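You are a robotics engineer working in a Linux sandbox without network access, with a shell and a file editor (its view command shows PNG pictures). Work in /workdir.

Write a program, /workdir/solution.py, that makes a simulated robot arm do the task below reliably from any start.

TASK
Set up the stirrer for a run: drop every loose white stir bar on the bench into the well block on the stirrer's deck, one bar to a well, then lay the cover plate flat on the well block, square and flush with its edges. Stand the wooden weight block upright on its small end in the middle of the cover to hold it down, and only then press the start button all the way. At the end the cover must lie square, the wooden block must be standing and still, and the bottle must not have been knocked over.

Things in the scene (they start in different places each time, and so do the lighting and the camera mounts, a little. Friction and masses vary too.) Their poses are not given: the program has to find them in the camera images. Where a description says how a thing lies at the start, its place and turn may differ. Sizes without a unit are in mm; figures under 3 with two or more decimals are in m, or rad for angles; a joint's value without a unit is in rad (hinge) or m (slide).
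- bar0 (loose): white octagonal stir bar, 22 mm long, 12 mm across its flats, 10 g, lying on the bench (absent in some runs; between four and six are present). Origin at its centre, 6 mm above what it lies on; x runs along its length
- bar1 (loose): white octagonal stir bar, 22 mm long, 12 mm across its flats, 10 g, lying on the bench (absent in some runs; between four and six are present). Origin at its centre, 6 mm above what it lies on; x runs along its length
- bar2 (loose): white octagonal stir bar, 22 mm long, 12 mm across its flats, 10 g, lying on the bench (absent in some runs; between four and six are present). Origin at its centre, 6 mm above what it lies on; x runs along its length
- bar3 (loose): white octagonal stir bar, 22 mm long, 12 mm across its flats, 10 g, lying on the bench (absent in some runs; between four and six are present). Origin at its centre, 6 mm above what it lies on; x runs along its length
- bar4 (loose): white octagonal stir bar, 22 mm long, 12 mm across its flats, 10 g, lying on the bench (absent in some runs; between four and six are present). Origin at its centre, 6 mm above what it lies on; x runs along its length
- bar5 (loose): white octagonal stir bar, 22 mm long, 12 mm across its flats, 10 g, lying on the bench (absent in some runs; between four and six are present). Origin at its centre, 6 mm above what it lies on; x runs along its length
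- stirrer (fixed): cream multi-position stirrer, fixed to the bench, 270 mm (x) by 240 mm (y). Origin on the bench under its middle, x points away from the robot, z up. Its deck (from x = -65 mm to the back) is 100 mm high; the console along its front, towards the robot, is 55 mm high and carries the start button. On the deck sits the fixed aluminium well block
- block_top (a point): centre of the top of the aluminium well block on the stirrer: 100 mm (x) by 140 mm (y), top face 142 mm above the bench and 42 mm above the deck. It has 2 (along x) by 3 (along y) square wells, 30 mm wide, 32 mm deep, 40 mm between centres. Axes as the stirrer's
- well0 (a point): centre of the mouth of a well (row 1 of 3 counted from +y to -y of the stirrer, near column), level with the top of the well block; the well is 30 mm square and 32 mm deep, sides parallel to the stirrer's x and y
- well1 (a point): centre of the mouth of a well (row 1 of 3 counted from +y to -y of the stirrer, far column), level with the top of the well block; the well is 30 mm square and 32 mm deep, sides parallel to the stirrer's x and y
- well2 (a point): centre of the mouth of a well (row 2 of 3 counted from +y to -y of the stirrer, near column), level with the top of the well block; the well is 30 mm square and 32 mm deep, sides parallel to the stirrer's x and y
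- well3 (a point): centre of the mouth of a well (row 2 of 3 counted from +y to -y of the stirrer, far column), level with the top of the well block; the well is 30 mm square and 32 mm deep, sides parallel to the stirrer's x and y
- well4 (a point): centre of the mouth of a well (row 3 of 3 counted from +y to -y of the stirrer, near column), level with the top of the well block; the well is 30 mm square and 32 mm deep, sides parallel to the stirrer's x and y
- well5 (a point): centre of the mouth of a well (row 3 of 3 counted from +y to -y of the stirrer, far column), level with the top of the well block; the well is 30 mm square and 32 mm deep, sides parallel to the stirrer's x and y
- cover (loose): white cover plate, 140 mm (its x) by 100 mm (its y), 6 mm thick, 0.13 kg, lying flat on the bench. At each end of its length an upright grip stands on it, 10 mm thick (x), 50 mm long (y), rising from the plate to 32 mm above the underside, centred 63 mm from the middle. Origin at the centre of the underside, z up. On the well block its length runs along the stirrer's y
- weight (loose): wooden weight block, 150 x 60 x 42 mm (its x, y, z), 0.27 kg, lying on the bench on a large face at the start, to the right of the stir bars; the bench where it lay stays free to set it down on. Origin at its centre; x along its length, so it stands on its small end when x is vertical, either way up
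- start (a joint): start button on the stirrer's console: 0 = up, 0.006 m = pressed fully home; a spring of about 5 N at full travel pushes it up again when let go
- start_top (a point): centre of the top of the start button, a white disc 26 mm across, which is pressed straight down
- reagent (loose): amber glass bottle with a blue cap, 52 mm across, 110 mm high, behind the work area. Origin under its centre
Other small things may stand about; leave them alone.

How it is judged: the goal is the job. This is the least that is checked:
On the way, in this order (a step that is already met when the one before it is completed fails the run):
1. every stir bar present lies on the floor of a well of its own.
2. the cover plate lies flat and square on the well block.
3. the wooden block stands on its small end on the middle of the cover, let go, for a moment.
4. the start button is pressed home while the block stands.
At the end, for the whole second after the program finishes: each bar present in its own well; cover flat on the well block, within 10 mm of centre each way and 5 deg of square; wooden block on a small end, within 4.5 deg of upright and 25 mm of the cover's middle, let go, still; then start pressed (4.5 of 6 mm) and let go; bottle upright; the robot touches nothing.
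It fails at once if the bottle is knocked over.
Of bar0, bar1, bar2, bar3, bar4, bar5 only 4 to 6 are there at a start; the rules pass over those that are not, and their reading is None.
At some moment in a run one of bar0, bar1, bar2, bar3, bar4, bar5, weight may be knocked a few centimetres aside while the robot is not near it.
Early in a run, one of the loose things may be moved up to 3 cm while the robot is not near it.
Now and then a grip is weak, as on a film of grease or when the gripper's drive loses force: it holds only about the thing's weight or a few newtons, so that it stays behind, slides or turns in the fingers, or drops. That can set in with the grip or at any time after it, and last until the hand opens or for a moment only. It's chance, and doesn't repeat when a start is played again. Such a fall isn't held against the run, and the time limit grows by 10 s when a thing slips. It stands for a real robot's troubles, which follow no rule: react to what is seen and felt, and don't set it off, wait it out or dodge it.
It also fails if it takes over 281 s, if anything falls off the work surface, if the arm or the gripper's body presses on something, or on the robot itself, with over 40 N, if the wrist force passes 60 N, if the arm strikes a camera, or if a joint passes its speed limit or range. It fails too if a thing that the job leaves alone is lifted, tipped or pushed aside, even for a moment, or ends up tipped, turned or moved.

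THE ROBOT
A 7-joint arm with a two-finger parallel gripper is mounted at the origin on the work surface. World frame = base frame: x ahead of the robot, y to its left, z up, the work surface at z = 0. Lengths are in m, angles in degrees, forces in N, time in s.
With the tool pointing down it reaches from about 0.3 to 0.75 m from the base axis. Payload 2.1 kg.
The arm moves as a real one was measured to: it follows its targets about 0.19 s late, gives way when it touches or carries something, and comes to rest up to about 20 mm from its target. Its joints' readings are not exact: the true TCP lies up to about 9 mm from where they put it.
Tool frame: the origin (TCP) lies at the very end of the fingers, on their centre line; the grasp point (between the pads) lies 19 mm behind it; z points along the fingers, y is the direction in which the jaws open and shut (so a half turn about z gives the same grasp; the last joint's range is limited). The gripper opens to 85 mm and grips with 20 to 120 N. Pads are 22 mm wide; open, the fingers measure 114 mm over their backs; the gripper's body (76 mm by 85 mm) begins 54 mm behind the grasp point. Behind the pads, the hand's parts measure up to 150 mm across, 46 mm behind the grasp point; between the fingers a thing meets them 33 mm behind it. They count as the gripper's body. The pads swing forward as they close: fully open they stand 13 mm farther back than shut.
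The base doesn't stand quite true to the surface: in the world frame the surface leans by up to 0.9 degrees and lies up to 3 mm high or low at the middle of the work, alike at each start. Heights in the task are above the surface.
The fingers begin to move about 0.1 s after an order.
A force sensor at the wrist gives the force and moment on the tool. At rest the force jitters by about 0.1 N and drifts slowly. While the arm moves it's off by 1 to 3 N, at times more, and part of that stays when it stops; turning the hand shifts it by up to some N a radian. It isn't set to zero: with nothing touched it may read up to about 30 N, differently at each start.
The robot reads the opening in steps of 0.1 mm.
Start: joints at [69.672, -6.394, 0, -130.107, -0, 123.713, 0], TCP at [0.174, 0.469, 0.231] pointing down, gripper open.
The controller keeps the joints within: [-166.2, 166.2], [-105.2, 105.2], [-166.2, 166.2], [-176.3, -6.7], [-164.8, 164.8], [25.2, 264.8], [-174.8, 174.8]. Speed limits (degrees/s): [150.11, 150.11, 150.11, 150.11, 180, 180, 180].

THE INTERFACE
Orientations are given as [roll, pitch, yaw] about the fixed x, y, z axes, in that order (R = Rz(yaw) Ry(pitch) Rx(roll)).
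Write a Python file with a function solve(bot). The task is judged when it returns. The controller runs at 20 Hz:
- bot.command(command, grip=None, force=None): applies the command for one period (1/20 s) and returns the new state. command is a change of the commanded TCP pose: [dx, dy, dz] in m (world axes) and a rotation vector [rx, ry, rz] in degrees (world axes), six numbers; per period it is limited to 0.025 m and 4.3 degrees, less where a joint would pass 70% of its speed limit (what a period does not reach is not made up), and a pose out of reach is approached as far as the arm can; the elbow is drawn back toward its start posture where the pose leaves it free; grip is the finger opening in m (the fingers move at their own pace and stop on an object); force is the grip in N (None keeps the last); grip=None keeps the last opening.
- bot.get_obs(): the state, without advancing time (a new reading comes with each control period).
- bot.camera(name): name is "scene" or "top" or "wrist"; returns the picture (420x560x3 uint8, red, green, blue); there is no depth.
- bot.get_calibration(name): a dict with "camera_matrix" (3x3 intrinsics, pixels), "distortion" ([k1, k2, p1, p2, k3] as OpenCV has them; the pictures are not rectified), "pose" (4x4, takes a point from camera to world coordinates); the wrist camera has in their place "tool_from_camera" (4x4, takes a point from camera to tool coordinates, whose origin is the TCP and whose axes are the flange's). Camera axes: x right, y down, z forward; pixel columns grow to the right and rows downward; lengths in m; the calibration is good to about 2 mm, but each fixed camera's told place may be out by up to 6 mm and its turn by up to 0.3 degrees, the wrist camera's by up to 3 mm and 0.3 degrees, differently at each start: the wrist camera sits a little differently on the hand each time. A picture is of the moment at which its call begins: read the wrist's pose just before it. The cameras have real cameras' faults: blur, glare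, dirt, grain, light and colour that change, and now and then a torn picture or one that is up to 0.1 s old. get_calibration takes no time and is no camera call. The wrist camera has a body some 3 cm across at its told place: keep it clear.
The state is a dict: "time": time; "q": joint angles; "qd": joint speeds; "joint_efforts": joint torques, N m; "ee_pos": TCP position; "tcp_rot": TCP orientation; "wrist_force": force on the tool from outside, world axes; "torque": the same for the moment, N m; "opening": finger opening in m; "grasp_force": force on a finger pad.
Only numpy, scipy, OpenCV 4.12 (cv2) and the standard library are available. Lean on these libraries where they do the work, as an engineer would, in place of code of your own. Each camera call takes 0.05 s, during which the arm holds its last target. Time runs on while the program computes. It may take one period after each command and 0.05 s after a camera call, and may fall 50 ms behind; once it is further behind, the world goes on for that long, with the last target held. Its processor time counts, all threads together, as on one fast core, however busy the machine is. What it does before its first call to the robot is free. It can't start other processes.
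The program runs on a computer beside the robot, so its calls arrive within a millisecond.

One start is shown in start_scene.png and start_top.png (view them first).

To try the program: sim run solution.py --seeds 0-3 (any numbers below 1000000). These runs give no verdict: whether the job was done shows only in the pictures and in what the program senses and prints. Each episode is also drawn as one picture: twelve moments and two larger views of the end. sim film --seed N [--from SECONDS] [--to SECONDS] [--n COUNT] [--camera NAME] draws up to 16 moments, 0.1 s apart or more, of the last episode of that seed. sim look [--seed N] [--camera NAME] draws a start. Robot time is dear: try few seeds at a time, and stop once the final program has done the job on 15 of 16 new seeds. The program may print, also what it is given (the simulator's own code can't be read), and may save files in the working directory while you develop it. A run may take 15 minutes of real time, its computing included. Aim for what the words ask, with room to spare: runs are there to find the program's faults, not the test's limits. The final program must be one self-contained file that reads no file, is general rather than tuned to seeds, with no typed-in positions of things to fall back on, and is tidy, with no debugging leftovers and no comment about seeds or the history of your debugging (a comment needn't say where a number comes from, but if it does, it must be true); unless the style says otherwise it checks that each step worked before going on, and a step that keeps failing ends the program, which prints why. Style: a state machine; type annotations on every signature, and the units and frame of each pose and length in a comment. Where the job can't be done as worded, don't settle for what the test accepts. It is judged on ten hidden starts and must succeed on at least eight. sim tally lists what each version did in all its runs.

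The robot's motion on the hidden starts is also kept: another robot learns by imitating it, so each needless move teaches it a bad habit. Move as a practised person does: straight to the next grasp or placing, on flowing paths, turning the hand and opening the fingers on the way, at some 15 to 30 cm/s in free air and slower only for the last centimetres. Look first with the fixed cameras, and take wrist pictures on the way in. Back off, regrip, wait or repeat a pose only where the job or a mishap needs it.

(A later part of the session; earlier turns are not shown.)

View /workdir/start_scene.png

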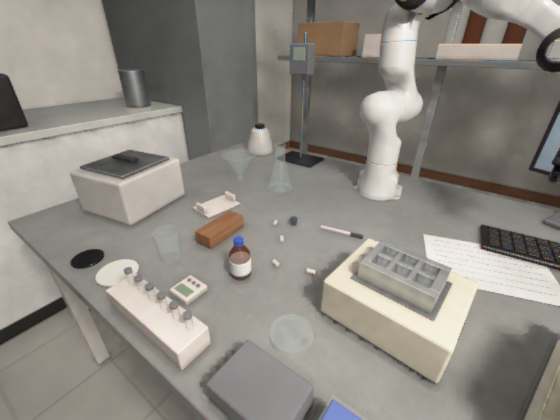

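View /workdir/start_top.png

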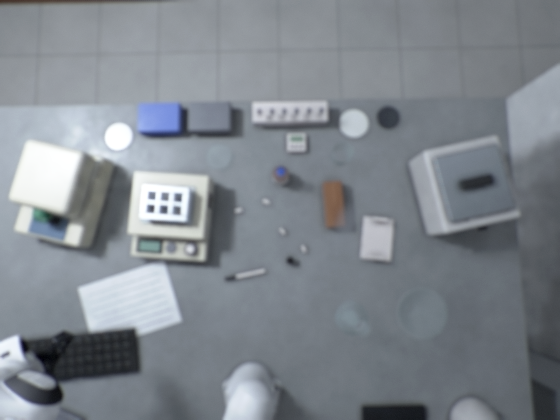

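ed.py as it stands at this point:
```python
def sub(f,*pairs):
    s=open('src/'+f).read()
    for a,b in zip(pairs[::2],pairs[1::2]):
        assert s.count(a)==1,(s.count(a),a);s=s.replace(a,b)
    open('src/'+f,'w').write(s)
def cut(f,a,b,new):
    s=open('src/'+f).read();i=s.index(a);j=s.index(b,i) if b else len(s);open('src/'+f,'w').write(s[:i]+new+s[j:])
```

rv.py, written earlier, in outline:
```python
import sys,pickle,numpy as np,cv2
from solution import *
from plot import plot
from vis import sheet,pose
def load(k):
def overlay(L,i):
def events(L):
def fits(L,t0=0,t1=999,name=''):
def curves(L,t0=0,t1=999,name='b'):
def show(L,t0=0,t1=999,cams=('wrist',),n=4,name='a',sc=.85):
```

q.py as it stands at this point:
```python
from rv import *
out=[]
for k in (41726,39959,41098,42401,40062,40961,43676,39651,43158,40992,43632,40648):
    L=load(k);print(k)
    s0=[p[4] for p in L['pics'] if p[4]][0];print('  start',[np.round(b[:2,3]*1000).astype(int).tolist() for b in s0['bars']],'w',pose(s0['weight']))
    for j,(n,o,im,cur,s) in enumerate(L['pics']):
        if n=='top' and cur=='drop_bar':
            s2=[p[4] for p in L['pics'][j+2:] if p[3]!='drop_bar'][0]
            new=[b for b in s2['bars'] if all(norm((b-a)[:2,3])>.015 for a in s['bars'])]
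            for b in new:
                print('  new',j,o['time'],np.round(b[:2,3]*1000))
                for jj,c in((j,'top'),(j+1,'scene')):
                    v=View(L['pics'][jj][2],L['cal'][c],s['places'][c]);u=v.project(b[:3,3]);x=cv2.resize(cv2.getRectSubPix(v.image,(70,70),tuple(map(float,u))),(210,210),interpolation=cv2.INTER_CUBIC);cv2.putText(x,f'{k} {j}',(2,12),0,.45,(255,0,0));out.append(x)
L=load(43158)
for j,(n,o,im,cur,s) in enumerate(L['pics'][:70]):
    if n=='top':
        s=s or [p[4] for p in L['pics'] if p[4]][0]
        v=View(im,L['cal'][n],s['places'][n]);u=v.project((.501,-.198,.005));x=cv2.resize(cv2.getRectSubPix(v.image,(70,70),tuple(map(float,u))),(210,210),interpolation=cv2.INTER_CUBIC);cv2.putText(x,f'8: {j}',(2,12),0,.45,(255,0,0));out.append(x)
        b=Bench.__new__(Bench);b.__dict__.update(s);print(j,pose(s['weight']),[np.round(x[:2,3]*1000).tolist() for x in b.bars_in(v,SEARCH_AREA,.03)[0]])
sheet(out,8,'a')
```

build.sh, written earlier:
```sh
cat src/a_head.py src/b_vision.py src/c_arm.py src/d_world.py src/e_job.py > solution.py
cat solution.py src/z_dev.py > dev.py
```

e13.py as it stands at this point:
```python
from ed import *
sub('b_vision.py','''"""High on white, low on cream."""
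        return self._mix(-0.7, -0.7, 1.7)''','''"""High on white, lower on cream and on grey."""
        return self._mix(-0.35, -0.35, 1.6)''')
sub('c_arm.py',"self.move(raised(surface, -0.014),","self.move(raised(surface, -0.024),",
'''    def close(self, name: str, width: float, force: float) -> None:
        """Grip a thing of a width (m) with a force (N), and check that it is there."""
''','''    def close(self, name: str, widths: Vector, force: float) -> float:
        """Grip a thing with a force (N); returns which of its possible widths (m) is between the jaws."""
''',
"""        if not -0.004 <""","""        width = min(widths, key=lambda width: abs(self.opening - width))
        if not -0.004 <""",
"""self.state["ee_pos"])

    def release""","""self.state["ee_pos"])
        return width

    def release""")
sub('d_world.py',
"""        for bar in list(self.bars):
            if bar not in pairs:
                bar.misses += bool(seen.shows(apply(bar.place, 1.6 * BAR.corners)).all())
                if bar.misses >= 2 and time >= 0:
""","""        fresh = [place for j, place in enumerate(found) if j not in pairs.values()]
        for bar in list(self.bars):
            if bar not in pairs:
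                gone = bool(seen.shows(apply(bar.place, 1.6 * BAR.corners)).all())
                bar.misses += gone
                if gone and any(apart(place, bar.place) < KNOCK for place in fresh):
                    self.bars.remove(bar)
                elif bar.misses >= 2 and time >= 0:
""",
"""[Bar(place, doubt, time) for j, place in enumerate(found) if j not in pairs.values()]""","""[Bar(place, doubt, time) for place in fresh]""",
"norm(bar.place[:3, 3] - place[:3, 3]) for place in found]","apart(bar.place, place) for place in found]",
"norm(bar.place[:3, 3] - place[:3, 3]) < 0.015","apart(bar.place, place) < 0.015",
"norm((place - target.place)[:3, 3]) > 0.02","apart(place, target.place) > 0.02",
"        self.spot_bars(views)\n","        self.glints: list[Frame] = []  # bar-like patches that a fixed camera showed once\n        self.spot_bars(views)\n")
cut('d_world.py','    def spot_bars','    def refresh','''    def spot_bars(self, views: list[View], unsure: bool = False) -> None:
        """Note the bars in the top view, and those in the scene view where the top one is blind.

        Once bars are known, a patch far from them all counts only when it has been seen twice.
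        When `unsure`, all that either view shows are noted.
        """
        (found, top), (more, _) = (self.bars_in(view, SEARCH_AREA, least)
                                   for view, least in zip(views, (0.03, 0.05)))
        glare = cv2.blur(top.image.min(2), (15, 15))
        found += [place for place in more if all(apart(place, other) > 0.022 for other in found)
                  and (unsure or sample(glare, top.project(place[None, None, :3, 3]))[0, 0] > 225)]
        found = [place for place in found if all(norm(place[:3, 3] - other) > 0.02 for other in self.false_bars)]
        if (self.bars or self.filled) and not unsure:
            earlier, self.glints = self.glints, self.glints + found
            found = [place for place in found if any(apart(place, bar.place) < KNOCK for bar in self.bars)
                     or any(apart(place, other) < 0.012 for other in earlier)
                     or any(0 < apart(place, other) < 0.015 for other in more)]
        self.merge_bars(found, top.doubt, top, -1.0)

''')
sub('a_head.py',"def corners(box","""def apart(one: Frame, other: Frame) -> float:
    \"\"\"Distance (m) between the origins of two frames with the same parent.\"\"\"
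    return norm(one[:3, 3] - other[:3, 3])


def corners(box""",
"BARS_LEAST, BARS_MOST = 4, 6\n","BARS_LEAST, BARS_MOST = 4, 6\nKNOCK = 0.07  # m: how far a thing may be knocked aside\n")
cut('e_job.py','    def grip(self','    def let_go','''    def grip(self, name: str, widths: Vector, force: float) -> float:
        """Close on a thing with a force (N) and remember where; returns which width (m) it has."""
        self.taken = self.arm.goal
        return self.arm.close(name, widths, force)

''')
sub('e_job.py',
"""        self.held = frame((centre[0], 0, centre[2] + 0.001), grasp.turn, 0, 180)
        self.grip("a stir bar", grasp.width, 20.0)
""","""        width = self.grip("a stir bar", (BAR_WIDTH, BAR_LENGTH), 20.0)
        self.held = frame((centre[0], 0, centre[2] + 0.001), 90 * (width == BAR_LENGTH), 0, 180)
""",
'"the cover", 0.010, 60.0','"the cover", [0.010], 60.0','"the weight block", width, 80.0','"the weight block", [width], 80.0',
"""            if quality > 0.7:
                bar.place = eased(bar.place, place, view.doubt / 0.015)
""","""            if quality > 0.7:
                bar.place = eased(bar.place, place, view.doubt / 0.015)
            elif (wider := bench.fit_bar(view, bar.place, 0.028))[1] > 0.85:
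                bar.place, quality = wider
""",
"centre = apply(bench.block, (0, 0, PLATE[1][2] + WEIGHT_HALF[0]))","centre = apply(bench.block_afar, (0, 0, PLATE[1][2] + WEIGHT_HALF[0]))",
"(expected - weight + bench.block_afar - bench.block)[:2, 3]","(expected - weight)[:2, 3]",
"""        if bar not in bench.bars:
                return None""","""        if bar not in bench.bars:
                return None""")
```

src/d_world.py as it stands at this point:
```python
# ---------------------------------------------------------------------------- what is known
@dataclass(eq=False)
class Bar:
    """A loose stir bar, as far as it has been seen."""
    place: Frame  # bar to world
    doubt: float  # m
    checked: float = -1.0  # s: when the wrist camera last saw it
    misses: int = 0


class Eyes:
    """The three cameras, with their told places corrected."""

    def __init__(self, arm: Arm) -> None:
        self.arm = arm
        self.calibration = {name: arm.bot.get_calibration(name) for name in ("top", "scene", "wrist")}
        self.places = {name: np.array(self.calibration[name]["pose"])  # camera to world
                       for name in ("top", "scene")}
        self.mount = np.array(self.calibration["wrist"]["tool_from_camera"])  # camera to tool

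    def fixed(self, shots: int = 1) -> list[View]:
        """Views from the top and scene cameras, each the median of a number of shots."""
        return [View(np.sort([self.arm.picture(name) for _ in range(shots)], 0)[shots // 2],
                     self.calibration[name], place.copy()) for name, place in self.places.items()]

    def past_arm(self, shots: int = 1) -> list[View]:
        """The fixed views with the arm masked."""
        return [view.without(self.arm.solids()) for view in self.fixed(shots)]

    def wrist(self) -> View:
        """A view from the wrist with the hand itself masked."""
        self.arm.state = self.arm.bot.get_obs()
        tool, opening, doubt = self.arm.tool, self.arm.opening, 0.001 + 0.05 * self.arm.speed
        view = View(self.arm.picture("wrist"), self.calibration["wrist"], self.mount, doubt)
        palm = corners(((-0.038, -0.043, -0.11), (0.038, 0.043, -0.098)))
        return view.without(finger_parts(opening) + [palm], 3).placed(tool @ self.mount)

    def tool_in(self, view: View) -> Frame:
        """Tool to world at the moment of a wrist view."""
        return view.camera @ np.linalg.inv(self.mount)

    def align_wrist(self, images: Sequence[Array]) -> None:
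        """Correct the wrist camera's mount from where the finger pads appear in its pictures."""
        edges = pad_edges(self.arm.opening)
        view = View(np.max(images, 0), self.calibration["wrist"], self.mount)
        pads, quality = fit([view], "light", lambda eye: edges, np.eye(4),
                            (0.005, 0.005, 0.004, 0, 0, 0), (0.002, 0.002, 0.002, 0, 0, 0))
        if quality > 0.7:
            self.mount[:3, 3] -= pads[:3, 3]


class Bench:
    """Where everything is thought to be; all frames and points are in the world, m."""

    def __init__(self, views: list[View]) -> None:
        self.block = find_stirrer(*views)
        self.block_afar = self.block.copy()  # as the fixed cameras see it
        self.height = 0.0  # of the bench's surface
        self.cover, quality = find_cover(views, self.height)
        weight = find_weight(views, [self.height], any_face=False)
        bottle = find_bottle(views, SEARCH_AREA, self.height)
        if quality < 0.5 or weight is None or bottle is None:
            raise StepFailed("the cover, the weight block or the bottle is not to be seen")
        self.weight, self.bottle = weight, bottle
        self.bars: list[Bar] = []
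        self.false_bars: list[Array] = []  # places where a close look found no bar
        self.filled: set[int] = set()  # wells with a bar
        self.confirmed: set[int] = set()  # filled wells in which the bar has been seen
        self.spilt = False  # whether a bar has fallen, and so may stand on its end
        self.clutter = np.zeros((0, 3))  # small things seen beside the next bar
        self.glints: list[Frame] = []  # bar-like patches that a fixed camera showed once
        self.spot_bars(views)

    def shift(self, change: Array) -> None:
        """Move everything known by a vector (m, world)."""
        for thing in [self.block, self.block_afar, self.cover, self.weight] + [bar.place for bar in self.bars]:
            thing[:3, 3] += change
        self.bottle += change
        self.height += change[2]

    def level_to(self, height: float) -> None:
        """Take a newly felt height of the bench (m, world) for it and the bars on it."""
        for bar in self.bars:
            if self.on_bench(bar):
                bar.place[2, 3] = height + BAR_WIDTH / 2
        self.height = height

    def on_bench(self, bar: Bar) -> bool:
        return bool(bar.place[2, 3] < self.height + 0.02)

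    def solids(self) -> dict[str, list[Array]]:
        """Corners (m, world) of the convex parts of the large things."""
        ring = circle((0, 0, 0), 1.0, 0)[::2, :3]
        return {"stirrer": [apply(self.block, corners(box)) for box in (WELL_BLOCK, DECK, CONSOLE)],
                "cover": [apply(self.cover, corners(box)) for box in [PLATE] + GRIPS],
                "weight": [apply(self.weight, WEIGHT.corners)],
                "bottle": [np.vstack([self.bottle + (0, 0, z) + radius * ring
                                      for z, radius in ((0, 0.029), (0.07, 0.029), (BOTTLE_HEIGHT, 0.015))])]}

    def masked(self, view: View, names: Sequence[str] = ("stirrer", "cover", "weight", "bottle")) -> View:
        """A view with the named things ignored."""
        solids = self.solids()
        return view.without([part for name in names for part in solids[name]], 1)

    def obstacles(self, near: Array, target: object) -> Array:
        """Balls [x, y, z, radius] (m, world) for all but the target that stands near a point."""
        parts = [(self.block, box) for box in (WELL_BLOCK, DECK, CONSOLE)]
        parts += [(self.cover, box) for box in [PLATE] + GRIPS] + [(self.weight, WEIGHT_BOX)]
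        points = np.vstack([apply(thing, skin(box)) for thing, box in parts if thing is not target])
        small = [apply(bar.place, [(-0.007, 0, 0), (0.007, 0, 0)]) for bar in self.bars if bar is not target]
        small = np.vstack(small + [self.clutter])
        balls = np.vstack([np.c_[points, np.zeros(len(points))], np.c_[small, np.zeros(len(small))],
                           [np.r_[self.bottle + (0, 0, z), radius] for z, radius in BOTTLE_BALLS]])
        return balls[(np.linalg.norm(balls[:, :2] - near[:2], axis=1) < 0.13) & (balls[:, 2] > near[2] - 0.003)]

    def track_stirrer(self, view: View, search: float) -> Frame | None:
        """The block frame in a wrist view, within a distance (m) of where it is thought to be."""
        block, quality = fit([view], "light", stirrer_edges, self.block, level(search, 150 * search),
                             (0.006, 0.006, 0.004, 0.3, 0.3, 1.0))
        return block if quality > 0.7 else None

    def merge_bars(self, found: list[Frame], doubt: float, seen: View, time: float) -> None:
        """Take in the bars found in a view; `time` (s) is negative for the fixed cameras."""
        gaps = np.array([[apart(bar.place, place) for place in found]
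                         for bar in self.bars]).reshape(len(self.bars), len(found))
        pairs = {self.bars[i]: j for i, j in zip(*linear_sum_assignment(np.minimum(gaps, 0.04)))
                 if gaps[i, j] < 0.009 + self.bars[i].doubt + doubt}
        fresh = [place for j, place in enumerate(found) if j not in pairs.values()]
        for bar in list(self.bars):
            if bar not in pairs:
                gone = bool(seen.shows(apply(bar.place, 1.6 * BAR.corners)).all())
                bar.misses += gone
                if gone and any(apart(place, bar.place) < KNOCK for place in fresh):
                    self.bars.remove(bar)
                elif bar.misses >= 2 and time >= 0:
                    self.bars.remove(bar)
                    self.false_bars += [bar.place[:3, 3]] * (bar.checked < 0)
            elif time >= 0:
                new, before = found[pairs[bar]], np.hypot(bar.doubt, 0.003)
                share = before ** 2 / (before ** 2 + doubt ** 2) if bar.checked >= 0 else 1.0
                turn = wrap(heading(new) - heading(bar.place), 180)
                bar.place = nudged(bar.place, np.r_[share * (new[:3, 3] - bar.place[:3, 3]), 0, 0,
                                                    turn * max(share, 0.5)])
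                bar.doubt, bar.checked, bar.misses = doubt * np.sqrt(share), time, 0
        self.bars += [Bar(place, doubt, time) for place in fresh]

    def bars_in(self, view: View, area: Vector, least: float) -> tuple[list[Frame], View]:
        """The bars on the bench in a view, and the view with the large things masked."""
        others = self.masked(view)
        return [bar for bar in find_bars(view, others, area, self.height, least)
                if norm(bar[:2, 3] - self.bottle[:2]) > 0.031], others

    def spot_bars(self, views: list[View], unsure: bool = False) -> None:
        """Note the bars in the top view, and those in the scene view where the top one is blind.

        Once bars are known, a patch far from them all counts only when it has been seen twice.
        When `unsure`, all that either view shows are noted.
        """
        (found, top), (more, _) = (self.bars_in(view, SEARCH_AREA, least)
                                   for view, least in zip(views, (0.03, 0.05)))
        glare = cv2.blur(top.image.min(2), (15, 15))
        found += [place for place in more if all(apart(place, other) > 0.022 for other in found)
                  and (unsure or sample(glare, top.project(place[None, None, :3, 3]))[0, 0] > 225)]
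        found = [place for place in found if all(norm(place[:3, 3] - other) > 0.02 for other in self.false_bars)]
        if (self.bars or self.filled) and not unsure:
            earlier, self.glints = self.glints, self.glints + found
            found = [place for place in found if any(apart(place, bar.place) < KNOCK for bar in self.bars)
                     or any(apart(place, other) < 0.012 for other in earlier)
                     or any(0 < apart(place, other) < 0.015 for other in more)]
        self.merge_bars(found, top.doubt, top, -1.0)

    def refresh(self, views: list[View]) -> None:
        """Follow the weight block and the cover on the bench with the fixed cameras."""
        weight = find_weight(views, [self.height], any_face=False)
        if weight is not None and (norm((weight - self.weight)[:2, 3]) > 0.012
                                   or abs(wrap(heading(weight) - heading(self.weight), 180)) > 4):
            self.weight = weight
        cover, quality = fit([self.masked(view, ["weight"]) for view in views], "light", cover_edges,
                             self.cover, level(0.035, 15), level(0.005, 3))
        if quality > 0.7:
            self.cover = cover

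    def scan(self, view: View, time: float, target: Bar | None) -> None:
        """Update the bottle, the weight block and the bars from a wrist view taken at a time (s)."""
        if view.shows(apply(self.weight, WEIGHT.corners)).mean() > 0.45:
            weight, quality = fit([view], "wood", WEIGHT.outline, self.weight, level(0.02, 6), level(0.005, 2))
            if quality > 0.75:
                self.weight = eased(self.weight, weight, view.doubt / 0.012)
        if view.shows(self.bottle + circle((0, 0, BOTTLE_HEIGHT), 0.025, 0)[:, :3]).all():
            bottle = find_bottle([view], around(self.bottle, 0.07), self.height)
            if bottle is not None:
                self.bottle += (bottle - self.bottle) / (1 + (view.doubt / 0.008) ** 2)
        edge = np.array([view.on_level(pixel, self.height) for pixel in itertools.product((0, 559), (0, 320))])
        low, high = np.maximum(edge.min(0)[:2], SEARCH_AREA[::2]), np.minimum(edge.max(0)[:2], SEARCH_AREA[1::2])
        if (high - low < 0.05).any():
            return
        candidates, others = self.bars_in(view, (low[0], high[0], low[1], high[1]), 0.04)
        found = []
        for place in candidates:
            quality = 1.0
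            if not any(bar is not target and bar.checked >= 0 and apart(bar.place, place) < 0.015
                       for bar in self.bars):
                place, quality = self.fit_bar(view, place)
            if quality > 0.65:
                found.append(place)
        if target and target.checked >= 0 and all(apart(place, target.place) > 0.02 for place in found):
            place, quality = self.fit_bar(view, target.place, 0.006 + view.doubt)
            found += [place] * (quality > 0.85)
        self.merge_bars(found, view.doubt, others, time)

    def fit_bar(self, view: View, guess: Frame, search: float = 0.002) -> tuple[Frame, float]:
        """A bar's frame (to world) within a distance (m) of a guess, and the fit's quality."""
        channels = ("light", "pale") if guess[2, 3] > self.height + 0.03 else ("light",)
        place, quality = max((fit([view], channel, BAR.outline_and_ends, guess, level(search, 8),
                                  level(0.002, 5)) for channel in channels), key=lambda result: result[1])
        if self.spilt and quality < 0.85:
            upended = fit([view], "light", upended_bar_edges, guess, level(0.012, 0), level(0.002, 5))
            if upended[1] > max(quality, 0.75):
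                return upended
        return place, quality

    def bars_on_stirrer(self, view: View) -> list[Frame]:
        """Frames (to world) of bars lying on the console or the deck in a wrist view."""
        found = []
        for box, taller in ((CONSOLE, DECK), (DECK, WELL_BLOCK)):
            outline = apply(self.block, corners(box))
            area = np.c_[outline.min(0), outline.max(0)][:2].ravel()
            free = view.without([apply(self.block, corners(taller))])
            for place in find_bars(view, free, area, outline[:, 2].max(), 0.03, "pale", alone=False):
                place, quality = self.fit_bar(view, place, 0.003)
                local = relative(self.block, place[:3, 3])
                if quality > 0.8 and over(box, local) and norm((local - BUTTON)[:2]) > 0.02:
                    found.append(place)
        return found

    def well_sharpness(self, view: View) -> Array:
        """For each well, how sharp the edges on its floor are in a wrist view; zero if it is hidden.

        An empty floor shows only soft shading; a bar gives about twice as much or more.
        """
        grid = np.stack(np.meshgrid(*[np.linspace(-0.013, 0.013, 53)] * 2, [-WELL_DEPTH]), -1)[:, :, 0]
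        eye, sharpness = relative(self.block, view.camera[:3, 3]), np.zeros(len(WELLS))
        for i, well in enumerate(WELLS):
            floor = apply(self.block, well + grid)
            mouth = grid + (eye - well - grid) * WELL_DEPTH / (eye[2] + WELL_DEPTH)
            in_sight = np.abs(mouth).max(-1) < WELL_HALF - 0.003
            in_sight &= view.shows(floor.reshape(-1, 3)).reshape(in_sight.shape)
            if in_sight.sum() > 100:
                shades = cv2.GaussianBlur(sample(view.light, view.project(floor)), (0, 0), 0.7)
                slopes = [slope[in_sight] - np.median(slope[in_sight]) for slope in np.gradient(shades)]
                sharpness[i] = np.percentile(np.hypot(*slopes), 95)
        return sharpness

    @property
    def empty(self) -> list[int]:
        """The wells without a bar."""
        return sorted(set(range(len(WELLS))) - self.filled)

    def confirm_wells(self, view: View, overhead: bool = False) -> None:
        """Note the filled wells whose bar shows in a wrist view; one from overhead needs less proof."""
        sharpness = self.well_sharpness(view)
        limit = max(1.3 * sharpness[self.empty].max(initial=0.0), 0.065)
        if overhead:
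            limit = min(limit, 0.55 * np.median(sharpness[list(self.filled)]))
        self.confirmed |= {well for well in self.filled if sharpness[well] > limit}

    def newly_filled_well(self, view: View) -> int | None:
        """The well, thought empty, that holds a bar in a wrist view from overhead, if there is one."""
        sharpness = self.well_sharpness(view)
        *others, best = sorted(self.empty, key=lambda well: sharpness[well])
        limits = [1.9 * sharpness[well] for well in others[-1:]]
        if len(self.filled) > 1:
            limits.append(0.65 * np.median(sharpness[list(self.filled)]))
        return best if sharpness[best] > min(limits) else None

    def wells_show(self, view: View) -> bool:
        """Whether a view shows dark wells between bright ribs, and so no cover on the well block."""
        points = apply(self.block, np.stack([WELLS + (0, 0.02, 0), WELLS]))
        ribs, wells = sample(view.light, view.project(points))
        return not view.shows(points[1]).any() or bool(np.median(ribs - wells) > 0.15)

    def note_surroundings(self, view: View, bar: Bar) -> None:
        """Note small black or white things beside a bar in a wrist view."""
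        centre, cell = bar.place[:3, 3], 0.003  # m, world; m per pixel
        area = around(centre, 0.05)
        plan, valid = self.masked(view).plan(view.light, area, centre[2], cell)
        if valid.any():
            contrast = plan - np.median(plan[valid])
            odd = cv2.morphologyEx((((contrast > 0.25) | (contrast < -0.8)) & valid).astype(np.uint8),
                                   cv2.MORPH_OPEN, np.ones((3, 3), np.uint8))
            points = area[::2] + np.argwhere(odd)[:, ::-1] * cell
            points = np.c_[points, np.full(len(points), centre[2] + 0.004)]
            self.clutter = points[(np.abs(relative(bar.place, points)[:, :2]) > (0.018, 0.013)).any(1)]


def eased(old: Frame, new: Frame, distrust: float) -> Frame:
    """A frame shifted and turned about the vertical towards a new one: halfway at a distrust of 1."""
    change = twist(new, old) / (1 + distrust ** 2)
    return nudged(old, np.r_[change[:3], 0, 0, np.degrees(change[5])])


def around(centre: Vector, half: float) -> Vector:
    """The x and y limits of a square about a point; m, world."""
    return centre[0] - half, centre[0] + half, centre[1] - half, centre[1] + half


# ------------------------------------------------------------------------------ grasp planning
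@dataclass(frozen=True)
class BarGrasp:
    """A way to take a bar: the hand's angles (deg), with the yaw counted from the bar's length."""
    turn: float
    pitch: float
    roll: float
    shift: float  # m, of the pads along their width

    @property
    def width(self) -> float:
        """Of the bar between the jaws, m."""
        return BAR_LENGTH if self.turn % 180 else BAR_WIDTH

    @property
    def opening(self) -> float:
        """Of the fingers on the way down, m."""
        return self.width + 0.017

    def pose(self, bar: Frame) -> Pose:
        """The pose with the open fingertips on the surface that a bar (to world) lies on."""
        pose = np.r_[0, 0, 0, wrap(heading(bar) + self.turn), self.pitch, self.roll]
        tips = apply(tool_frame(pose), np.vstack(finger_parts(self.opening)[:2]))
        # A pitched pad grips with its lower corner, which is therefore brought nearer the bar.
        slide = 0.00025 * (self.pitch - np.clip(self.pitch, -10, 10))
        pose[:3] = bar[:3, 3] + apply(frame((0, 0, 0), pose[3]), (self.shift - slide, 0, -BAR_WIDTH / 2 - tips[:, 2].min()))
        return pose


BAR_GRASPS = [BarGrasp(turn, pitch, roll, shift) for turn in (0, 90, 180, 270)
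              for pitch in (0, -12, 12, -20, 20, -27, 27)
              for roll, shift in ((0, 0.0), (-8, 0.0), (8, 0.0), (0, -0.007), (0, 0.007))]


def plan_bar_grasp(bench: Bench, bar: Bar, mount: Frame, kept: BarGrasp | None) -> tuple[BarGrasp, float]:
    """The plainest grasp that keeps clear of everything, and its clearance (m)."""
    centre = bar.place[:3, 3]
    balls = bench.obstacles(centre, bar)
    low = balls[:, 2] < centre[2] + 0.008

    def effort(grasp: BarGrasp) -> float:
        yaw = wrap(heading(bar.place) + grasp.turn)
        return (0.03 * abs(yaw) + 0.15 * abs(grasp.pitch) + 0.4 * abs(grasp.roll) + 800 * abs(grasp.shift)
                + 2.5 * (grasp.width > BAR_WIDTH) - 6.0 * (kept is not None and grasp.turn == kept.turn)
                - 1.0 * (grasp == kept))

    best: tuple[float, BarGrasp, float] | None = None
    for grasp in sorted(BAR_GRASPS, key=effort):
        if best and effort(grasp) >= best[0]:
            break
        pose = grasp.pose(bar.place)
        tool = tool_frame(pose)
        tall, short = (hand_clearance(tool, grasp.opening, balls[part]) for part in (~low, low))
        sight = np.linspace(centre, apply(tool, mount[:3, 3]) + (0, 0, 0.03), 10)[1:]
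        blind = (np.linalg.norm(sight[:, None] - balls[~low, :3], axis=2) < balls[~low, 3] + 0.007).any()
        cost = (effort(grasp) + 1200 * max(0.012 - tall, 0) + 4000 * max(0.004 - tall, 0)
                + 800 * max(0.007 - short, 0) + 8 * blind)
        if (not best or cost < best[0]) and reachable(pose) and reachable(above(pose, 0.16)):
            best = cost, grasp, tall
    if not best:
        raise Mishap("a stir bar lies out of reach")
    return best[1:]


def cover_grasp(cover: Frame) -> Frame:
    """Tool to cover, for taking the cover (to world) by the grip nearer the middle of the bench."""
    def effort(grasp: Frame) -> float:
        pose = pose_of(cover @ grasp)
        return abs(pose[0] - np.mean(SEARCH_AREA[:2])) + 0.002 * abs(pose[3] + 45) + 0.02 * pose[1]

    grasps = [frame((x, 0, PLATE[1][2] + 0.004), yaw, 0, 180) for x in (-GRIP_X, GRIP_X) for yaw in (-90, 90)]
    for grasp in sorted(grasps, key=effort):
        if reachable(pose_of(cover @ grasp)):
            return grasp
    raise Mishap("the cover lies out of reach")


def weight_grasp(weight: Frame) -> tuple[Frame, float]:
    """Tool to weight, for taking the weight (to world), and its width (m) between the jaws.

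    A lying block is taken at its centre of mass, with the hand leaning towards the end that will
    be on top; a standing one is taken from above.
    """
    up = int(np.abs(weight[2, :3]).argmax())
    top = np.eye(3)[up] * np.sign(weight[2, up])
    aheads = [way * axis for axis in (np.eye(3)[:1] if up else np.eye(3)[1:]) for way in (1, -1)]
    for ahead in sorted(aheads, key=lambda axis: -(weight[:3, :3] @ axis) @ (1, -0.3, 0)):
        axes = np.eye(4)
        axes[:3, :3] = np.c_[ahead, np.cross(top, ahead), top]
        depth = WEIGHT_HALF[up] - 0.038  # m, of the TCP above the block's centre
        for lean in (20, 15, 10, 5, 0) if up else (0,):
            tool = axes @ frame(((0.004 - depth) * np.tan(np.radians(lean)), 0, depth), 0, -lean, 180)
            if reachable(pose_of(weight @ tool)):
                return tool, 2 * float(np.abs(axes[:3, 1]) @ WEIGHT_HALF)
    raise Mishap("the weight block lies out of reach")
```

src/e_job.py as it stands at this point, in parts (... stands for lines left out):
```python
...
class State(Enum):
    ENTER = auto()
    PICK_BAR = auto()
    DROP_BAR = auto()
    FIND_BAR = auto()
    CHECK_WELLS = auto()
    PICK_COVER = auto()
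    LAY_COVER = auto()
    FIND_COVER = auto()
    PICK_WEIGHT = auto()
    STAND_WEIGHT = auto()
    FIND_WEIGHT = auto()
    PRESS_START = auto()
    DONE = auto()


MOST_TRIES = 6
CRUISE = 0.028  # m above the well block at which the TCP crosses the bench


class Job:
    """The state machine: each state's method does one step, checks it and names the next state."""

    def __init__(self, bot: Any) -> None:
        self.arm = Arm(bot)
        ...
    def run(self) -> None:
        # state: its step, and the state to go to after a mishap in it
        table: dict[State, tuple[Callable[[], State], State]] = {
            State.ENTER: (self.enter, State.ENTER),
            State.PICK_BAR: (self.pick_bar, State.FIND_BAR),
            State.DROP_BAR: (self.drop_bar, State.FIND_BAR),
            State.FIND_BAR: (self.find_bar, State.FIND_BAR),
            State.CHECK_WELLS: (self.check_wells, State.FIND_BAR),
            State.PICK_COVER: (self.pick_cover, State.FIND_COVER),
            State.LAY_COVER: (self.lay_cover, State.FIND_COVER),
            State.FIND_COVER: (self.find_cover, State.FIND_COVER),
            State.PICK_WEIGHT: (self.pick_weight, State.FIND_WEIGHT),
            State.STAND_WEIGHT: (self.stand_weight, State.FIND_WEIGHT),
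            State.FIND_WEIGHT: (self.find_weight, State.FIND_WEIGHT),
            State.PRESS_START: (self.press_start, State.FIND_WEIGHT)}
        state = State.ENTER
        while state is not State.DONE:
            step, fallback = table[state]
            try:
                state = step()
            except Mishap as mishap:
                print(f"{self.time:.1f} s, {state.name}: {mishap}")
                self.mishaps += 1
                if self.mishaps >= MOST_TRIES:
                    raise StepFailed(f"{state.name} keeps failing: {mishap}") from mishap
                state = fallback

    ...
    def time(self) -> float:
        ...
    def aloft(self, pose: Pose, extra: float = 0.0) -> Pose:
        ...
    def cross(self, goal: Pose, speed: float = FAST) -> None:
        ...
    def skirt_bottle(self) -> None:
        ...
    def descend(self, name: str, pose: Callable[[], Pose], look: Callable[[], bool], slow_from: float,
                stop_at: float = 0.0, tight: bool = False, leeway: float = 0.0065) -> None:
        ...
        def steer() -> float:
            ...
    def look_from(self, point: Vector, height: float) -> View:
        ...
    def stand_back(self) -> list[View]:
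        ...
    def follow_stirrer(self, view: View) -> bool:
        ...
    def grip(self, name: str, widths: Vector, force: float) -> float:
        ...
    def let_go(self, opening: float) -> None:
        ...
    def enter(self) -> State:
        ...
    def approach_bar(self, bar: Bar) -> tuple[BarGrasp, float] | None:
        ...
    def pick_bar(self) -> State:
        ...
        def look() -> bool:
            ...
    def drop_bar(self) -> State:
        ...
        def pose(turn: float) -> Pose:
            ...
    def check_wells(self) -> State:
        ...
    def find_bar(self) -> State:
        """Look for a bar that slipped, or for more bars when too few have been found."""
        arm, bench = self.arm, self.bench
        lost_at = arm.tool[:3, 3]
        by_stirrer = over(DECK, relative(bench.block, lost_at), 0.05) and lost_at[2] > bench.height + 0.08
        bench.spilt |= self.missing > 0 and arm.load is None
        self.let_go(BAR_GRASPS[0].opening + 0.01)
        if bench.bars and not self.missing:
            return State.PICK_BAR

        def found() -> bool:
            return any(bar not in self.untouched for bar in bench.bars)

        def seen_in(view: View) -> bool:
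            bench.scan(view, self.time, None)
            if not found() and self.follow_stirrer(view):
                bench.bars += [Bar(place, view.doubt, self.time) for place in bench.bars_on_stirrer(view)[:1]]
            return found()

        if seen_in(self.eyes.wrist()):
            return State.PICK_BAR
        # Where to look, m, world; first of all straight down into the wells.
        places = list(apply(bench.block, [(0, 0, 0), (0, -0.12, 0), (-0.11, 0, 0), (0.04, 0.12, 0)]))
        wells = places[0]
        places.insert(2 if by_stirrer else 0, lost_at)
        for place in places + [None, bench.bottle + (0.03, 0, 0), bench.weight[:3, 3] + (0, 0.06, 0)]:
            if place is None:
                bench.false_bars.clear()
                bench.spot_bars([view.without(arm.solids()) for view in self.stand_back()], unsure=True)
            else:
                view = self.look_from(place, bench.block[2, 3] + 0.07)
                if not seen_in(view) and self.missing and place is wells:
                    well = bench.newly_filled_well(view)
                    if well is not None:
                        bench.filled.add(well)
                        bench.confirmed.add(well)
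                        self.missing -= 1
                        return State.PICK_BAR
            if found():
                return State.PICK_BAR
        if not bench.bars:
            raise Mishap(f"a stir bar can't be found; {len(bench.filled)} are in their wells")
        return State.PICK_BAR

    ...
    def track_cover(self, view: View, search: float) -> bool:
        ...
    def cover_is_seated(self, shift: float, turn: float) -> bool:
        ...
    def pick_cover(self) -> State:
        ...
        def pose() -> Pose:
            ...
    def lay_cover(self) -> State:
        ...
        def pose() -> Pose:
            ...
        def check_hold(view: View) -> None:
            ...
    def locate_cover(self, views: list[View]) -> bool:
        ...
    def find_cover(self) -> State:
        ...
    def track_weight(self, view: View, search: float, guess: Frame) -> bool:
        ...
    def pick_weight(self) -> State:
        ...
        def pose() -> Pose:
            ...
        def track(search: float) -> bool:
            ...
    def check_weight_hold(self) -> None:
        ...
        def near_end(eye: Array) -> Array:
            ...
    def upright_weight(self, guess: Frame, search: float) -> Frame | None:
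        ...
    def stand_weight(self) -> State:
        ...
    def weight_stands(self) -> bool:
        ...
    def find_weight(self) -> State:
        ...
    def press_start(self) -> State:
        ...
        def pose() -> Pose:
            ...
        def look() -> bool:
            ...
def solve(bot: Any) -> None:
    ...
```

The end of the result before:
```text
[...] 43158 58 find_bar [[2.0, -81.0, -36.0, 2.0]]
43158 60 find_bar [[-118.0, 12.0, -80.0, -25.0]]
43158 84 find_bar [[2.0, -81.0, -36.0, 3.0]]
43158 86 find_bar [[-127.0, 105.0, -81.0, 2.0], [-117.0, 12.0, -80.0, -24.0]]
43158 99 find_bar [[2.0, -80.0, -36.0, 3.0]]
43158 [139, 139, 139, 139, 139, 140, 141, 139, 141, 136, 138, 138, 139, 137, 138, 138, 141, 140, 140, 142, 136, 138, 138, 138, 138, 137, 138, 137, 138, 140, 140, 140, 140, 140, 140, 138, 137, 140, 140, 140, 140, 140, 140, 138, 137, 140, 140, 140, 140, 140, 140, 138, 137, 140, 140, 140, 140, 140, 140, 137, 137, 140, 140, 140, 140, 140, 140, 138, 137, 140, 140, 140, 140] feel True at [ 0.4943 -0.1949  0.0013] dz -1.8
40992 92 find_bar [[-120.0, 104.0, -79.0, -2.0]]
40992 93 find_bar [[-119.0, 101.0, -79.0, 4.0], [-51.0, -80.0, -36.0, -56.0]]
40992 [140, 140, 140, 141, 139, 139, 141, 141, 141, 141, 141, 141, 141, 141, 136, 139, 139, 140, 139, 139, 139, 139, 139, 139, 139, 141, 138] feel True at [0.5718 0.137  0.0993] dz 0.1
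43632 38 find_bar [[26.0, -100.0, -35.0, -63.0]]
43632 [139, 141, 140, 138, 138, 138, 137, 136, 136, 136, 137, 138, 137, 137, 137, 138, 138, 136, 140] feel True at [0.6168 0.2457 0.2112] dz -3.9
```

```bash
cd /workdir && cat > e14.py <<'E'
from ed import *
cut('d_world.py','    def bars_on_stirrer','    def well_sharpness','''    def bars_on_deck(self, view: View) -> list[Frame]:
        """Frames (to world) of the bars lying on the stirrer's deck in a wrist view."""
        deck = apply(self.block, corners(DECK))
        area = np.c_[deck.min(0), deck.max(0)][:2].ravel()
        free = view.without([apply(self.block, corners(WELL_BLOCK))])
        fits = [self.fit_bar(view, place, 0.003)
                for place in find_bars(view, free, area, deck[:, 2].max(), 0.03, "pale", alone=False)]
        return [place for place, quality in fits
                if quality > 0.8 and over(DECK, relative(self.block, place[:3, 3]))]

''')
sub('d_world.py',"found += [place] * (quality > 0.85)","found += [place] * (quality > (0.85 if self.on_bench(target) else 0.7))")
sub('e_job.py',"bars_on_stirrer","bars_on_deck","(-0.11, 0, 0)","(-0.08, 0, 0)",
"""            step, fallback = table[state]
""","""            if self.time > TIME_LIMIT:
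                raise StepFailed(f"out of time in {state.name}")
            step, fallback = table[state]
""","MOST_TRIES = 6\n","MOST_TRIES = 6\nTIME_LIMIT = 281.0  # s\n")
E
python3 e14.py; sh build.sh; sim run dev.py --seeds 12-19 | grep -v drawn
```

```text
seed 12: ran (58.78 s, 0.68 s of it while the program computed)
  peaks (forces smoothed over 0.04 s; joint_speed as a share of its limit): {'wrist_N': 15.57, 'joint_speed': 0.49}
  printed:
    Done: the bars are in their wells, the cover and the weight block are on, start is pressed.
    key 41923 filled 4
seed 13: ran (69.67 s, 0.87 s of it while the program computed)
  peaks (forces smoothed over 0.04 s; joint_speed as a share of its limit): {'wrist_N': 16.23, 'joint_speed': 0.5}
  printed:
    5.8 s, DROP_BAR: the grip on a stir bar gave way
    Done: the bars are in their wells, the cover and the weight block are on, start is pressed.
    key 43383 filled 5
seed 14: ran (79.9 s, 0.9 s of it while the program computed)
  peaks (forces smoothed over 0.04 s; joint_speed as a share of its limit): {'wrist_N': 16.64, 'joint_speed': 0.47}
  printed:
    26.2 s, DROP_BAR: the grip on a stir bar gave way
    30.1 s, DROP_BAR: the grip on a stir bar gave way
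    30.4 s, FIND_BAR: a stir bar slipped out of the fingers
    Done: the bars are in their wells, the cover and the weight block are on, start is pressed.
    key 43077 filled 6
seed 15: ran (56.22 s, 0.72 s of it while the program computed)
  peaks (forces smoothed over 0.04 s; joint_speed as a share of its limit): {'wrist_N': 17.73, 'joint_speed': 0.4}
  printed:
    Done: the bars are in their wells, the cover and the weight block are on, start is pressed.
    key 40697 filled 4
seed 16: ran (68.56 s, 0.76 s of it while the program computed)
  peaks (forces smoothed over 0.04 s; joint_speed as a share of its limit): {'wrist_N': 16.15, 'joint_speed': 0.51}
  printed:
    Done: the bars are in their wells, the cover and the weight block are on, start is pressed.
    key 41049 filled 5
seed 17: ran (128.53 s, 0.78 s of it while the program computed)
  peaks (forces smoothed over 0.04 s; joint_speed as a share of its limit): {'wrist_N': 12.22, 'joint_speed': 0.49}
  printed:
    58.1 s, STAND_WEIGHT: the weight block is not to be seen over the cover
    71.9 s, STAND_WEIGHT: the weight block is not to be seen over the cover
    85.7 s, STAND_WEIGHT: the weight block is not to be seen over the cover
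    99.5 s, STAND_WEIGHT: the weight block is not to be seen over the cover
    113.3 s, STAND_WEIGHT: the weight block is not to be seen over the cover
    127.0 s, STAND_WEIGHT: the weight block is not to be seen over the cover
    Stopped: STAND_WEIGHT keeps failing: the weight block is not to be seen over the cover
    key 43768 filled 5
seed 18: ran (71.34 s, 0.84 s of it while the program computed)
  peaks (forces smoothed over 0.04 s; joint_speed as a share of its limit): {'wrist_N': 15.39, 'joint_speed': 0.37}
  printed:
    Done: the bars are in their wells, the cover and the weight block are on, start is pressed.
    key 42022 filled 6
seed 19: ran (78.63 s, 0.92 s of it while the program computed)
  peaks (forces smoothed over 0.04 s; joint_speed as a share of its limit): {'wrist_N': 15.98, 'joint_speed': 0.55}
  printed:
    Done: the bars are in their wells, the cover and the weight block are on, start is pressed.
    key 43317 filled 6
8 run
```

```bash
cd /workdir && cat > q.py <<'E'
from rv import *
out=[]
for k in (43768,41923,43383,43077,40697,41049,42022,43317):
    L=load(k);print(k);r=[]
    for j,nm,ch,cams,g,T,q,c in [f for f in L['fits'] if f[7]=='upright_weight'][:4]:
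        vs=[View(L['pics'][jj][2],L['cal'][n],cam) for jj,n,cam in((j-1,'top',cams[0]),(j,'scene',cams[1]))]
        o=L['pics'][j][1];a=Arm.__new__(Arm);a.state=o;vs=[v.without(a.hand_solids(),1) for v in vs]
        print('  ',L['pics'][j][3],'q %.2f'%q,'ov',[round(wood_overlap(v,wood_mask(v),T),2) for v in vs],np.round(twist(T,g)[:3]*1000,1),'slant %.1f'%slant(T[:3,0]))
        if k==43768 and len(out)<8 or not r and k in(41923,43383):
            r=1
            for v in vs:
                u=tuple(map(float,v.project(T[:3,3])));im=v.image.copy();m=wood_mask(v)*255;m[v.hidden>0]=80
                for p in v.project(apply(T,WEIGHT.outline(relative(T,v.camera[:3,3]))[:,:3])): im[int(p[1]+.5),int(p[0]+.5)]=(0,255,0)
                out+=[cv2.resize(cv2.getRectSubPix(x,(110,110),u),(330,330)) for x in(im,np.dstack([m]*3))]
    print(' | '.join('%.1f %s'%e for e in L['ev'] if e[0]<80 and 'plan' not in e[1] and 'feel' not in e[1]))
sheet(out,4,'a')
E
python3 q.py
```

View /workdir/pics/a.png

```text
43768
   stand_weight q 0.42 ov [np.float64(0.36), np.float64(0.05)] [34.7 15.2  3.2] slant 1.7
   stand_weight q 0.43 ov [np.float64(0.34), np.float64(0.04)] [35.3 15.5  4.7] slant 1.1
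   stand_weight q 0.40 ov [np.float64(0.33), np.float64(0.06)] [32.9 14.4  6.7] slant 0.7
   stand_weight q 0.44 ov [np.float64(0.34), np.float64(0.04)] [34.7 15.   0.9] slant 1.6
0.3 enter | 2.6 pick_bar | 5.7 drop_bar | 9.6 pick_bar | 13.2 drop_bar | 16.1 pick_bar | 20.5 drop_bar | 23.7 pick_bar | 27.9 drop_bar | 31.0 pick_bar | 35.2 drop_bar | 38.4 pick_bar | 38.4 check_wells | 38.4 pick_cover | 43.1 lay_cover | 48.8 pick_weight | 53.6 stand_weight | 58.1 find_weight | 65.5 pick_weight | 67.4 stand_weight | 71.9 find_weight | 79.3 pick_weight
41923
   stand_weight q 0.98 ov [np.float64(0.94), np.float64(0.88)] [ 1.8 -9.8 -1.6] slant 1.5
   press_start q 0.98 ov [np.float64(0.92), np.float64(0.9)] [ 0.9 -0.7  2. ] slant 1.1
   press_start q 0.98 ov [np.float64(0.92), np.float64(0.9)] [ 1.2 -0.3  2.3] slant 1.0
0.3 enter | 2.5 pick_bar | 5.7 drop_bar | 8.6 pick_bar | 12.8 drop_bar | 16.1 pick_bar | 21.0 drop_bar | 24.5 pick_bar | 29.0 drop_bar | 32.9 pick_bar | 32.9 check_wells | 32.9 pick_cover | 37.4 lay_cover | 42.6 pick_weight | 46.4 stand_weight | 52.1 press_start
43383
   stand_weight q 0.99 ov [np.float64(0.86), np.float64(0.9)] [  0.2 -11.3   1.2] slant 1.4
   press_start q 0.79 ov [np.float64(0.78), np.float64(0.89)] [-1.4 -0.8 -0.9] slant 0.6
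   press_start q 0.76 ov [np.float64(0.68), np.float64(0.89)] [-0.4 -0.3 -0.6] slant 0.5
0.3 enter | 2.6 pick_bar | 5.7 drop_bar | 5.8 find_bar | 7.4 pick_bar | 9.5 drop_bar | 12.3 pick_bar | 16.4 drop_bar | 19.6 pick_bar | 23.5 drop_bar | 26.4 pick_bar | 31.1 drop_bar | 34.3 pick_bar | 38.7 drop_bar | 42.0 pick_bar | 42.0 check_wells | 42.0 pick_cover | 47.1 lay_cover | 53.3 pick_weight | 57.5 stand_weight | 62.9 press_start
43077
   stand_weight q 0.93 ov [np.float64(0.74), np.float64(0.87)] [  5.4 -12.9   0.7] slant 0.9
   press_start q 0.80 ov [np.float64(0.66), np.float64(0.93)] [-3.7 -1.2 -2.5] slant 0.9
   press_start q 0.82 ov [np.float64(0.66), np.float64(0.92)] [-3.  -1.3 -2.4] slant 0.7
0.3 enter | 2.6 pick_bar | 5.7 drop_bar | 8.4 pick_bar | 12.2 drop_bar | 15.0 pick_bar | 19.1 drop_bar | 22.0 pick_bar | 26.0 drop_bar | 26.2 find_bar | 27.8 pick_bar | 29.9 drop_bar | 30.1 find_bar | 30.4 find_bar | 31.6 pick_bar | 35.9 drop_bar | 39.1 pick_bar | 43.2 drop_bar | 46.1 pick_bar | 50.2 drop_bar | 53.2 pick_bar | 53.2 check_wells | 53.2 pick_cover | 57.7 lay_cover | 63.3 pick_weight | 67.6 stand_weight | 73.1 press_start
40697
   stand_weight q 0.99 ov [np.float64(0.92), np.float64(0.81)] [ -0.6 -11.7   1.5] slant 1.8
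   press_start q 0.91 ov [np.float64(0.88), np.float64(0.81)] [4.5 1.3 2.3] slant 1.0
   press_start q 0.91 ov [np.float64(0.87), np.float64(0.83)] [4.3 1.6 2.1] slant 0.9
0.3 enter | 2.5 pick_bar | 5.6 drop_bar | 8.2 pick_bar | 12.5 drop_bar | 15.7 pick_bar | 19.9 drop_bar | 23.0 pick_bar | 27.4 drop_bar | 30.6 pick_bar | 30.6 check_wells | 30.6 pick_cover | 35.1 lay_cover | 39.8 pick_weight | 44.0 stand_weight | 49.5 press_start
41049
   stand_weight q 0.92 ov [np.float64(0.93), np.float64(0.69)] [ 3.3 -9.2 -1.3] slant 1.1
   press_start q 0.98 ov [np.float64(0.91), np.float64(0.73)] [ 1.1 -1.5  0.8] slant 0.9
   press_start q 0.98 ov [np.float64(0.91), np.float64(0.76)] [ 0.8 -1.2  0.3] slant 1.1
0.3 enter | 2.6 pick_bar | 5.8 drop_bar | 8.7 pick_bar | 13.5 drop_bar | 17.3 pick_bar | 21.7 drop_bar | 25.1 pick_bar | 29.2 drop_bar | 33.0 pick_bar | 37.5 drop_bar | 40.9 pick_bar | 40.9 check_wells | 40.9 pick_cover | 45.9 lay_cover | 51.4 pick_weight | 56.2 stand_weight | 61.9 press_start
42022
   stand_weight q 0.79 ov [np.float64(0.84), np.float64(0.36)] [  2.  -12.2   0.2] slant 1.5
   press_start q 0.71 ov [np.float64(0.7), np.float64(0.64)] [-3.7 -1.5  0.3] slant 0.9
   press_start q 0.71 ov [np.float64(0.72), np.float64(0.68)] [-4.1 -1.1 -0.1] slant 0.7
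0.3 enter | 2.5 pick_bar | 5.6 drop_bar | 8.3 pick_bar | 12.3 drop_bar | 15.3 pick_bar | 19.6 drop_bar | 22.5 pick_bar | 26.3 drop_bar | 29.7 pick_bar | 34.8 drop_bar | 38.3 pick_bar | 42.7 drop_bar | 46.2 pick_bar | 46.2 check_wells | 46.2 pick_cover | 50.7 lay_cover | 55.9 pick_weight | 59.5 stand_weight | 64.5 press_start
43317
   stand_weight q 1.00 ov [np.float64(0.93), np.float64(0.89)] [-0.3 -8.8  5.5] slant 1.3
   press_start q 0.99 ov [np.float64(0.92), np.float64(0.86)] [3.  0.1 2.1] slant 1.1
   press_start q 1.00 ov [np.float64(0.92), np.float64(0.87)] [3.  0.4 2.1] slant 1.1
0.3 enter | 2.5 pick_bar | 7.0 drop_bar | 10.5 pick_bar | 14.2 drop_bar | 17.0 pick_bar | 21.2 drop_bar | 24.7 pick_bar | 30.0 drop_bar | 34.2 pick_bar | 39.5 drop_bar | 42.7 pick_bar | 46.8 drop_bar | 50.3 pick_bar | 50.3 check_wells | 50.3 pick_cover | 55.3 lay_cover | 61.0 pick_weight | 66.0 stand_weight | 71.9 press_start
```

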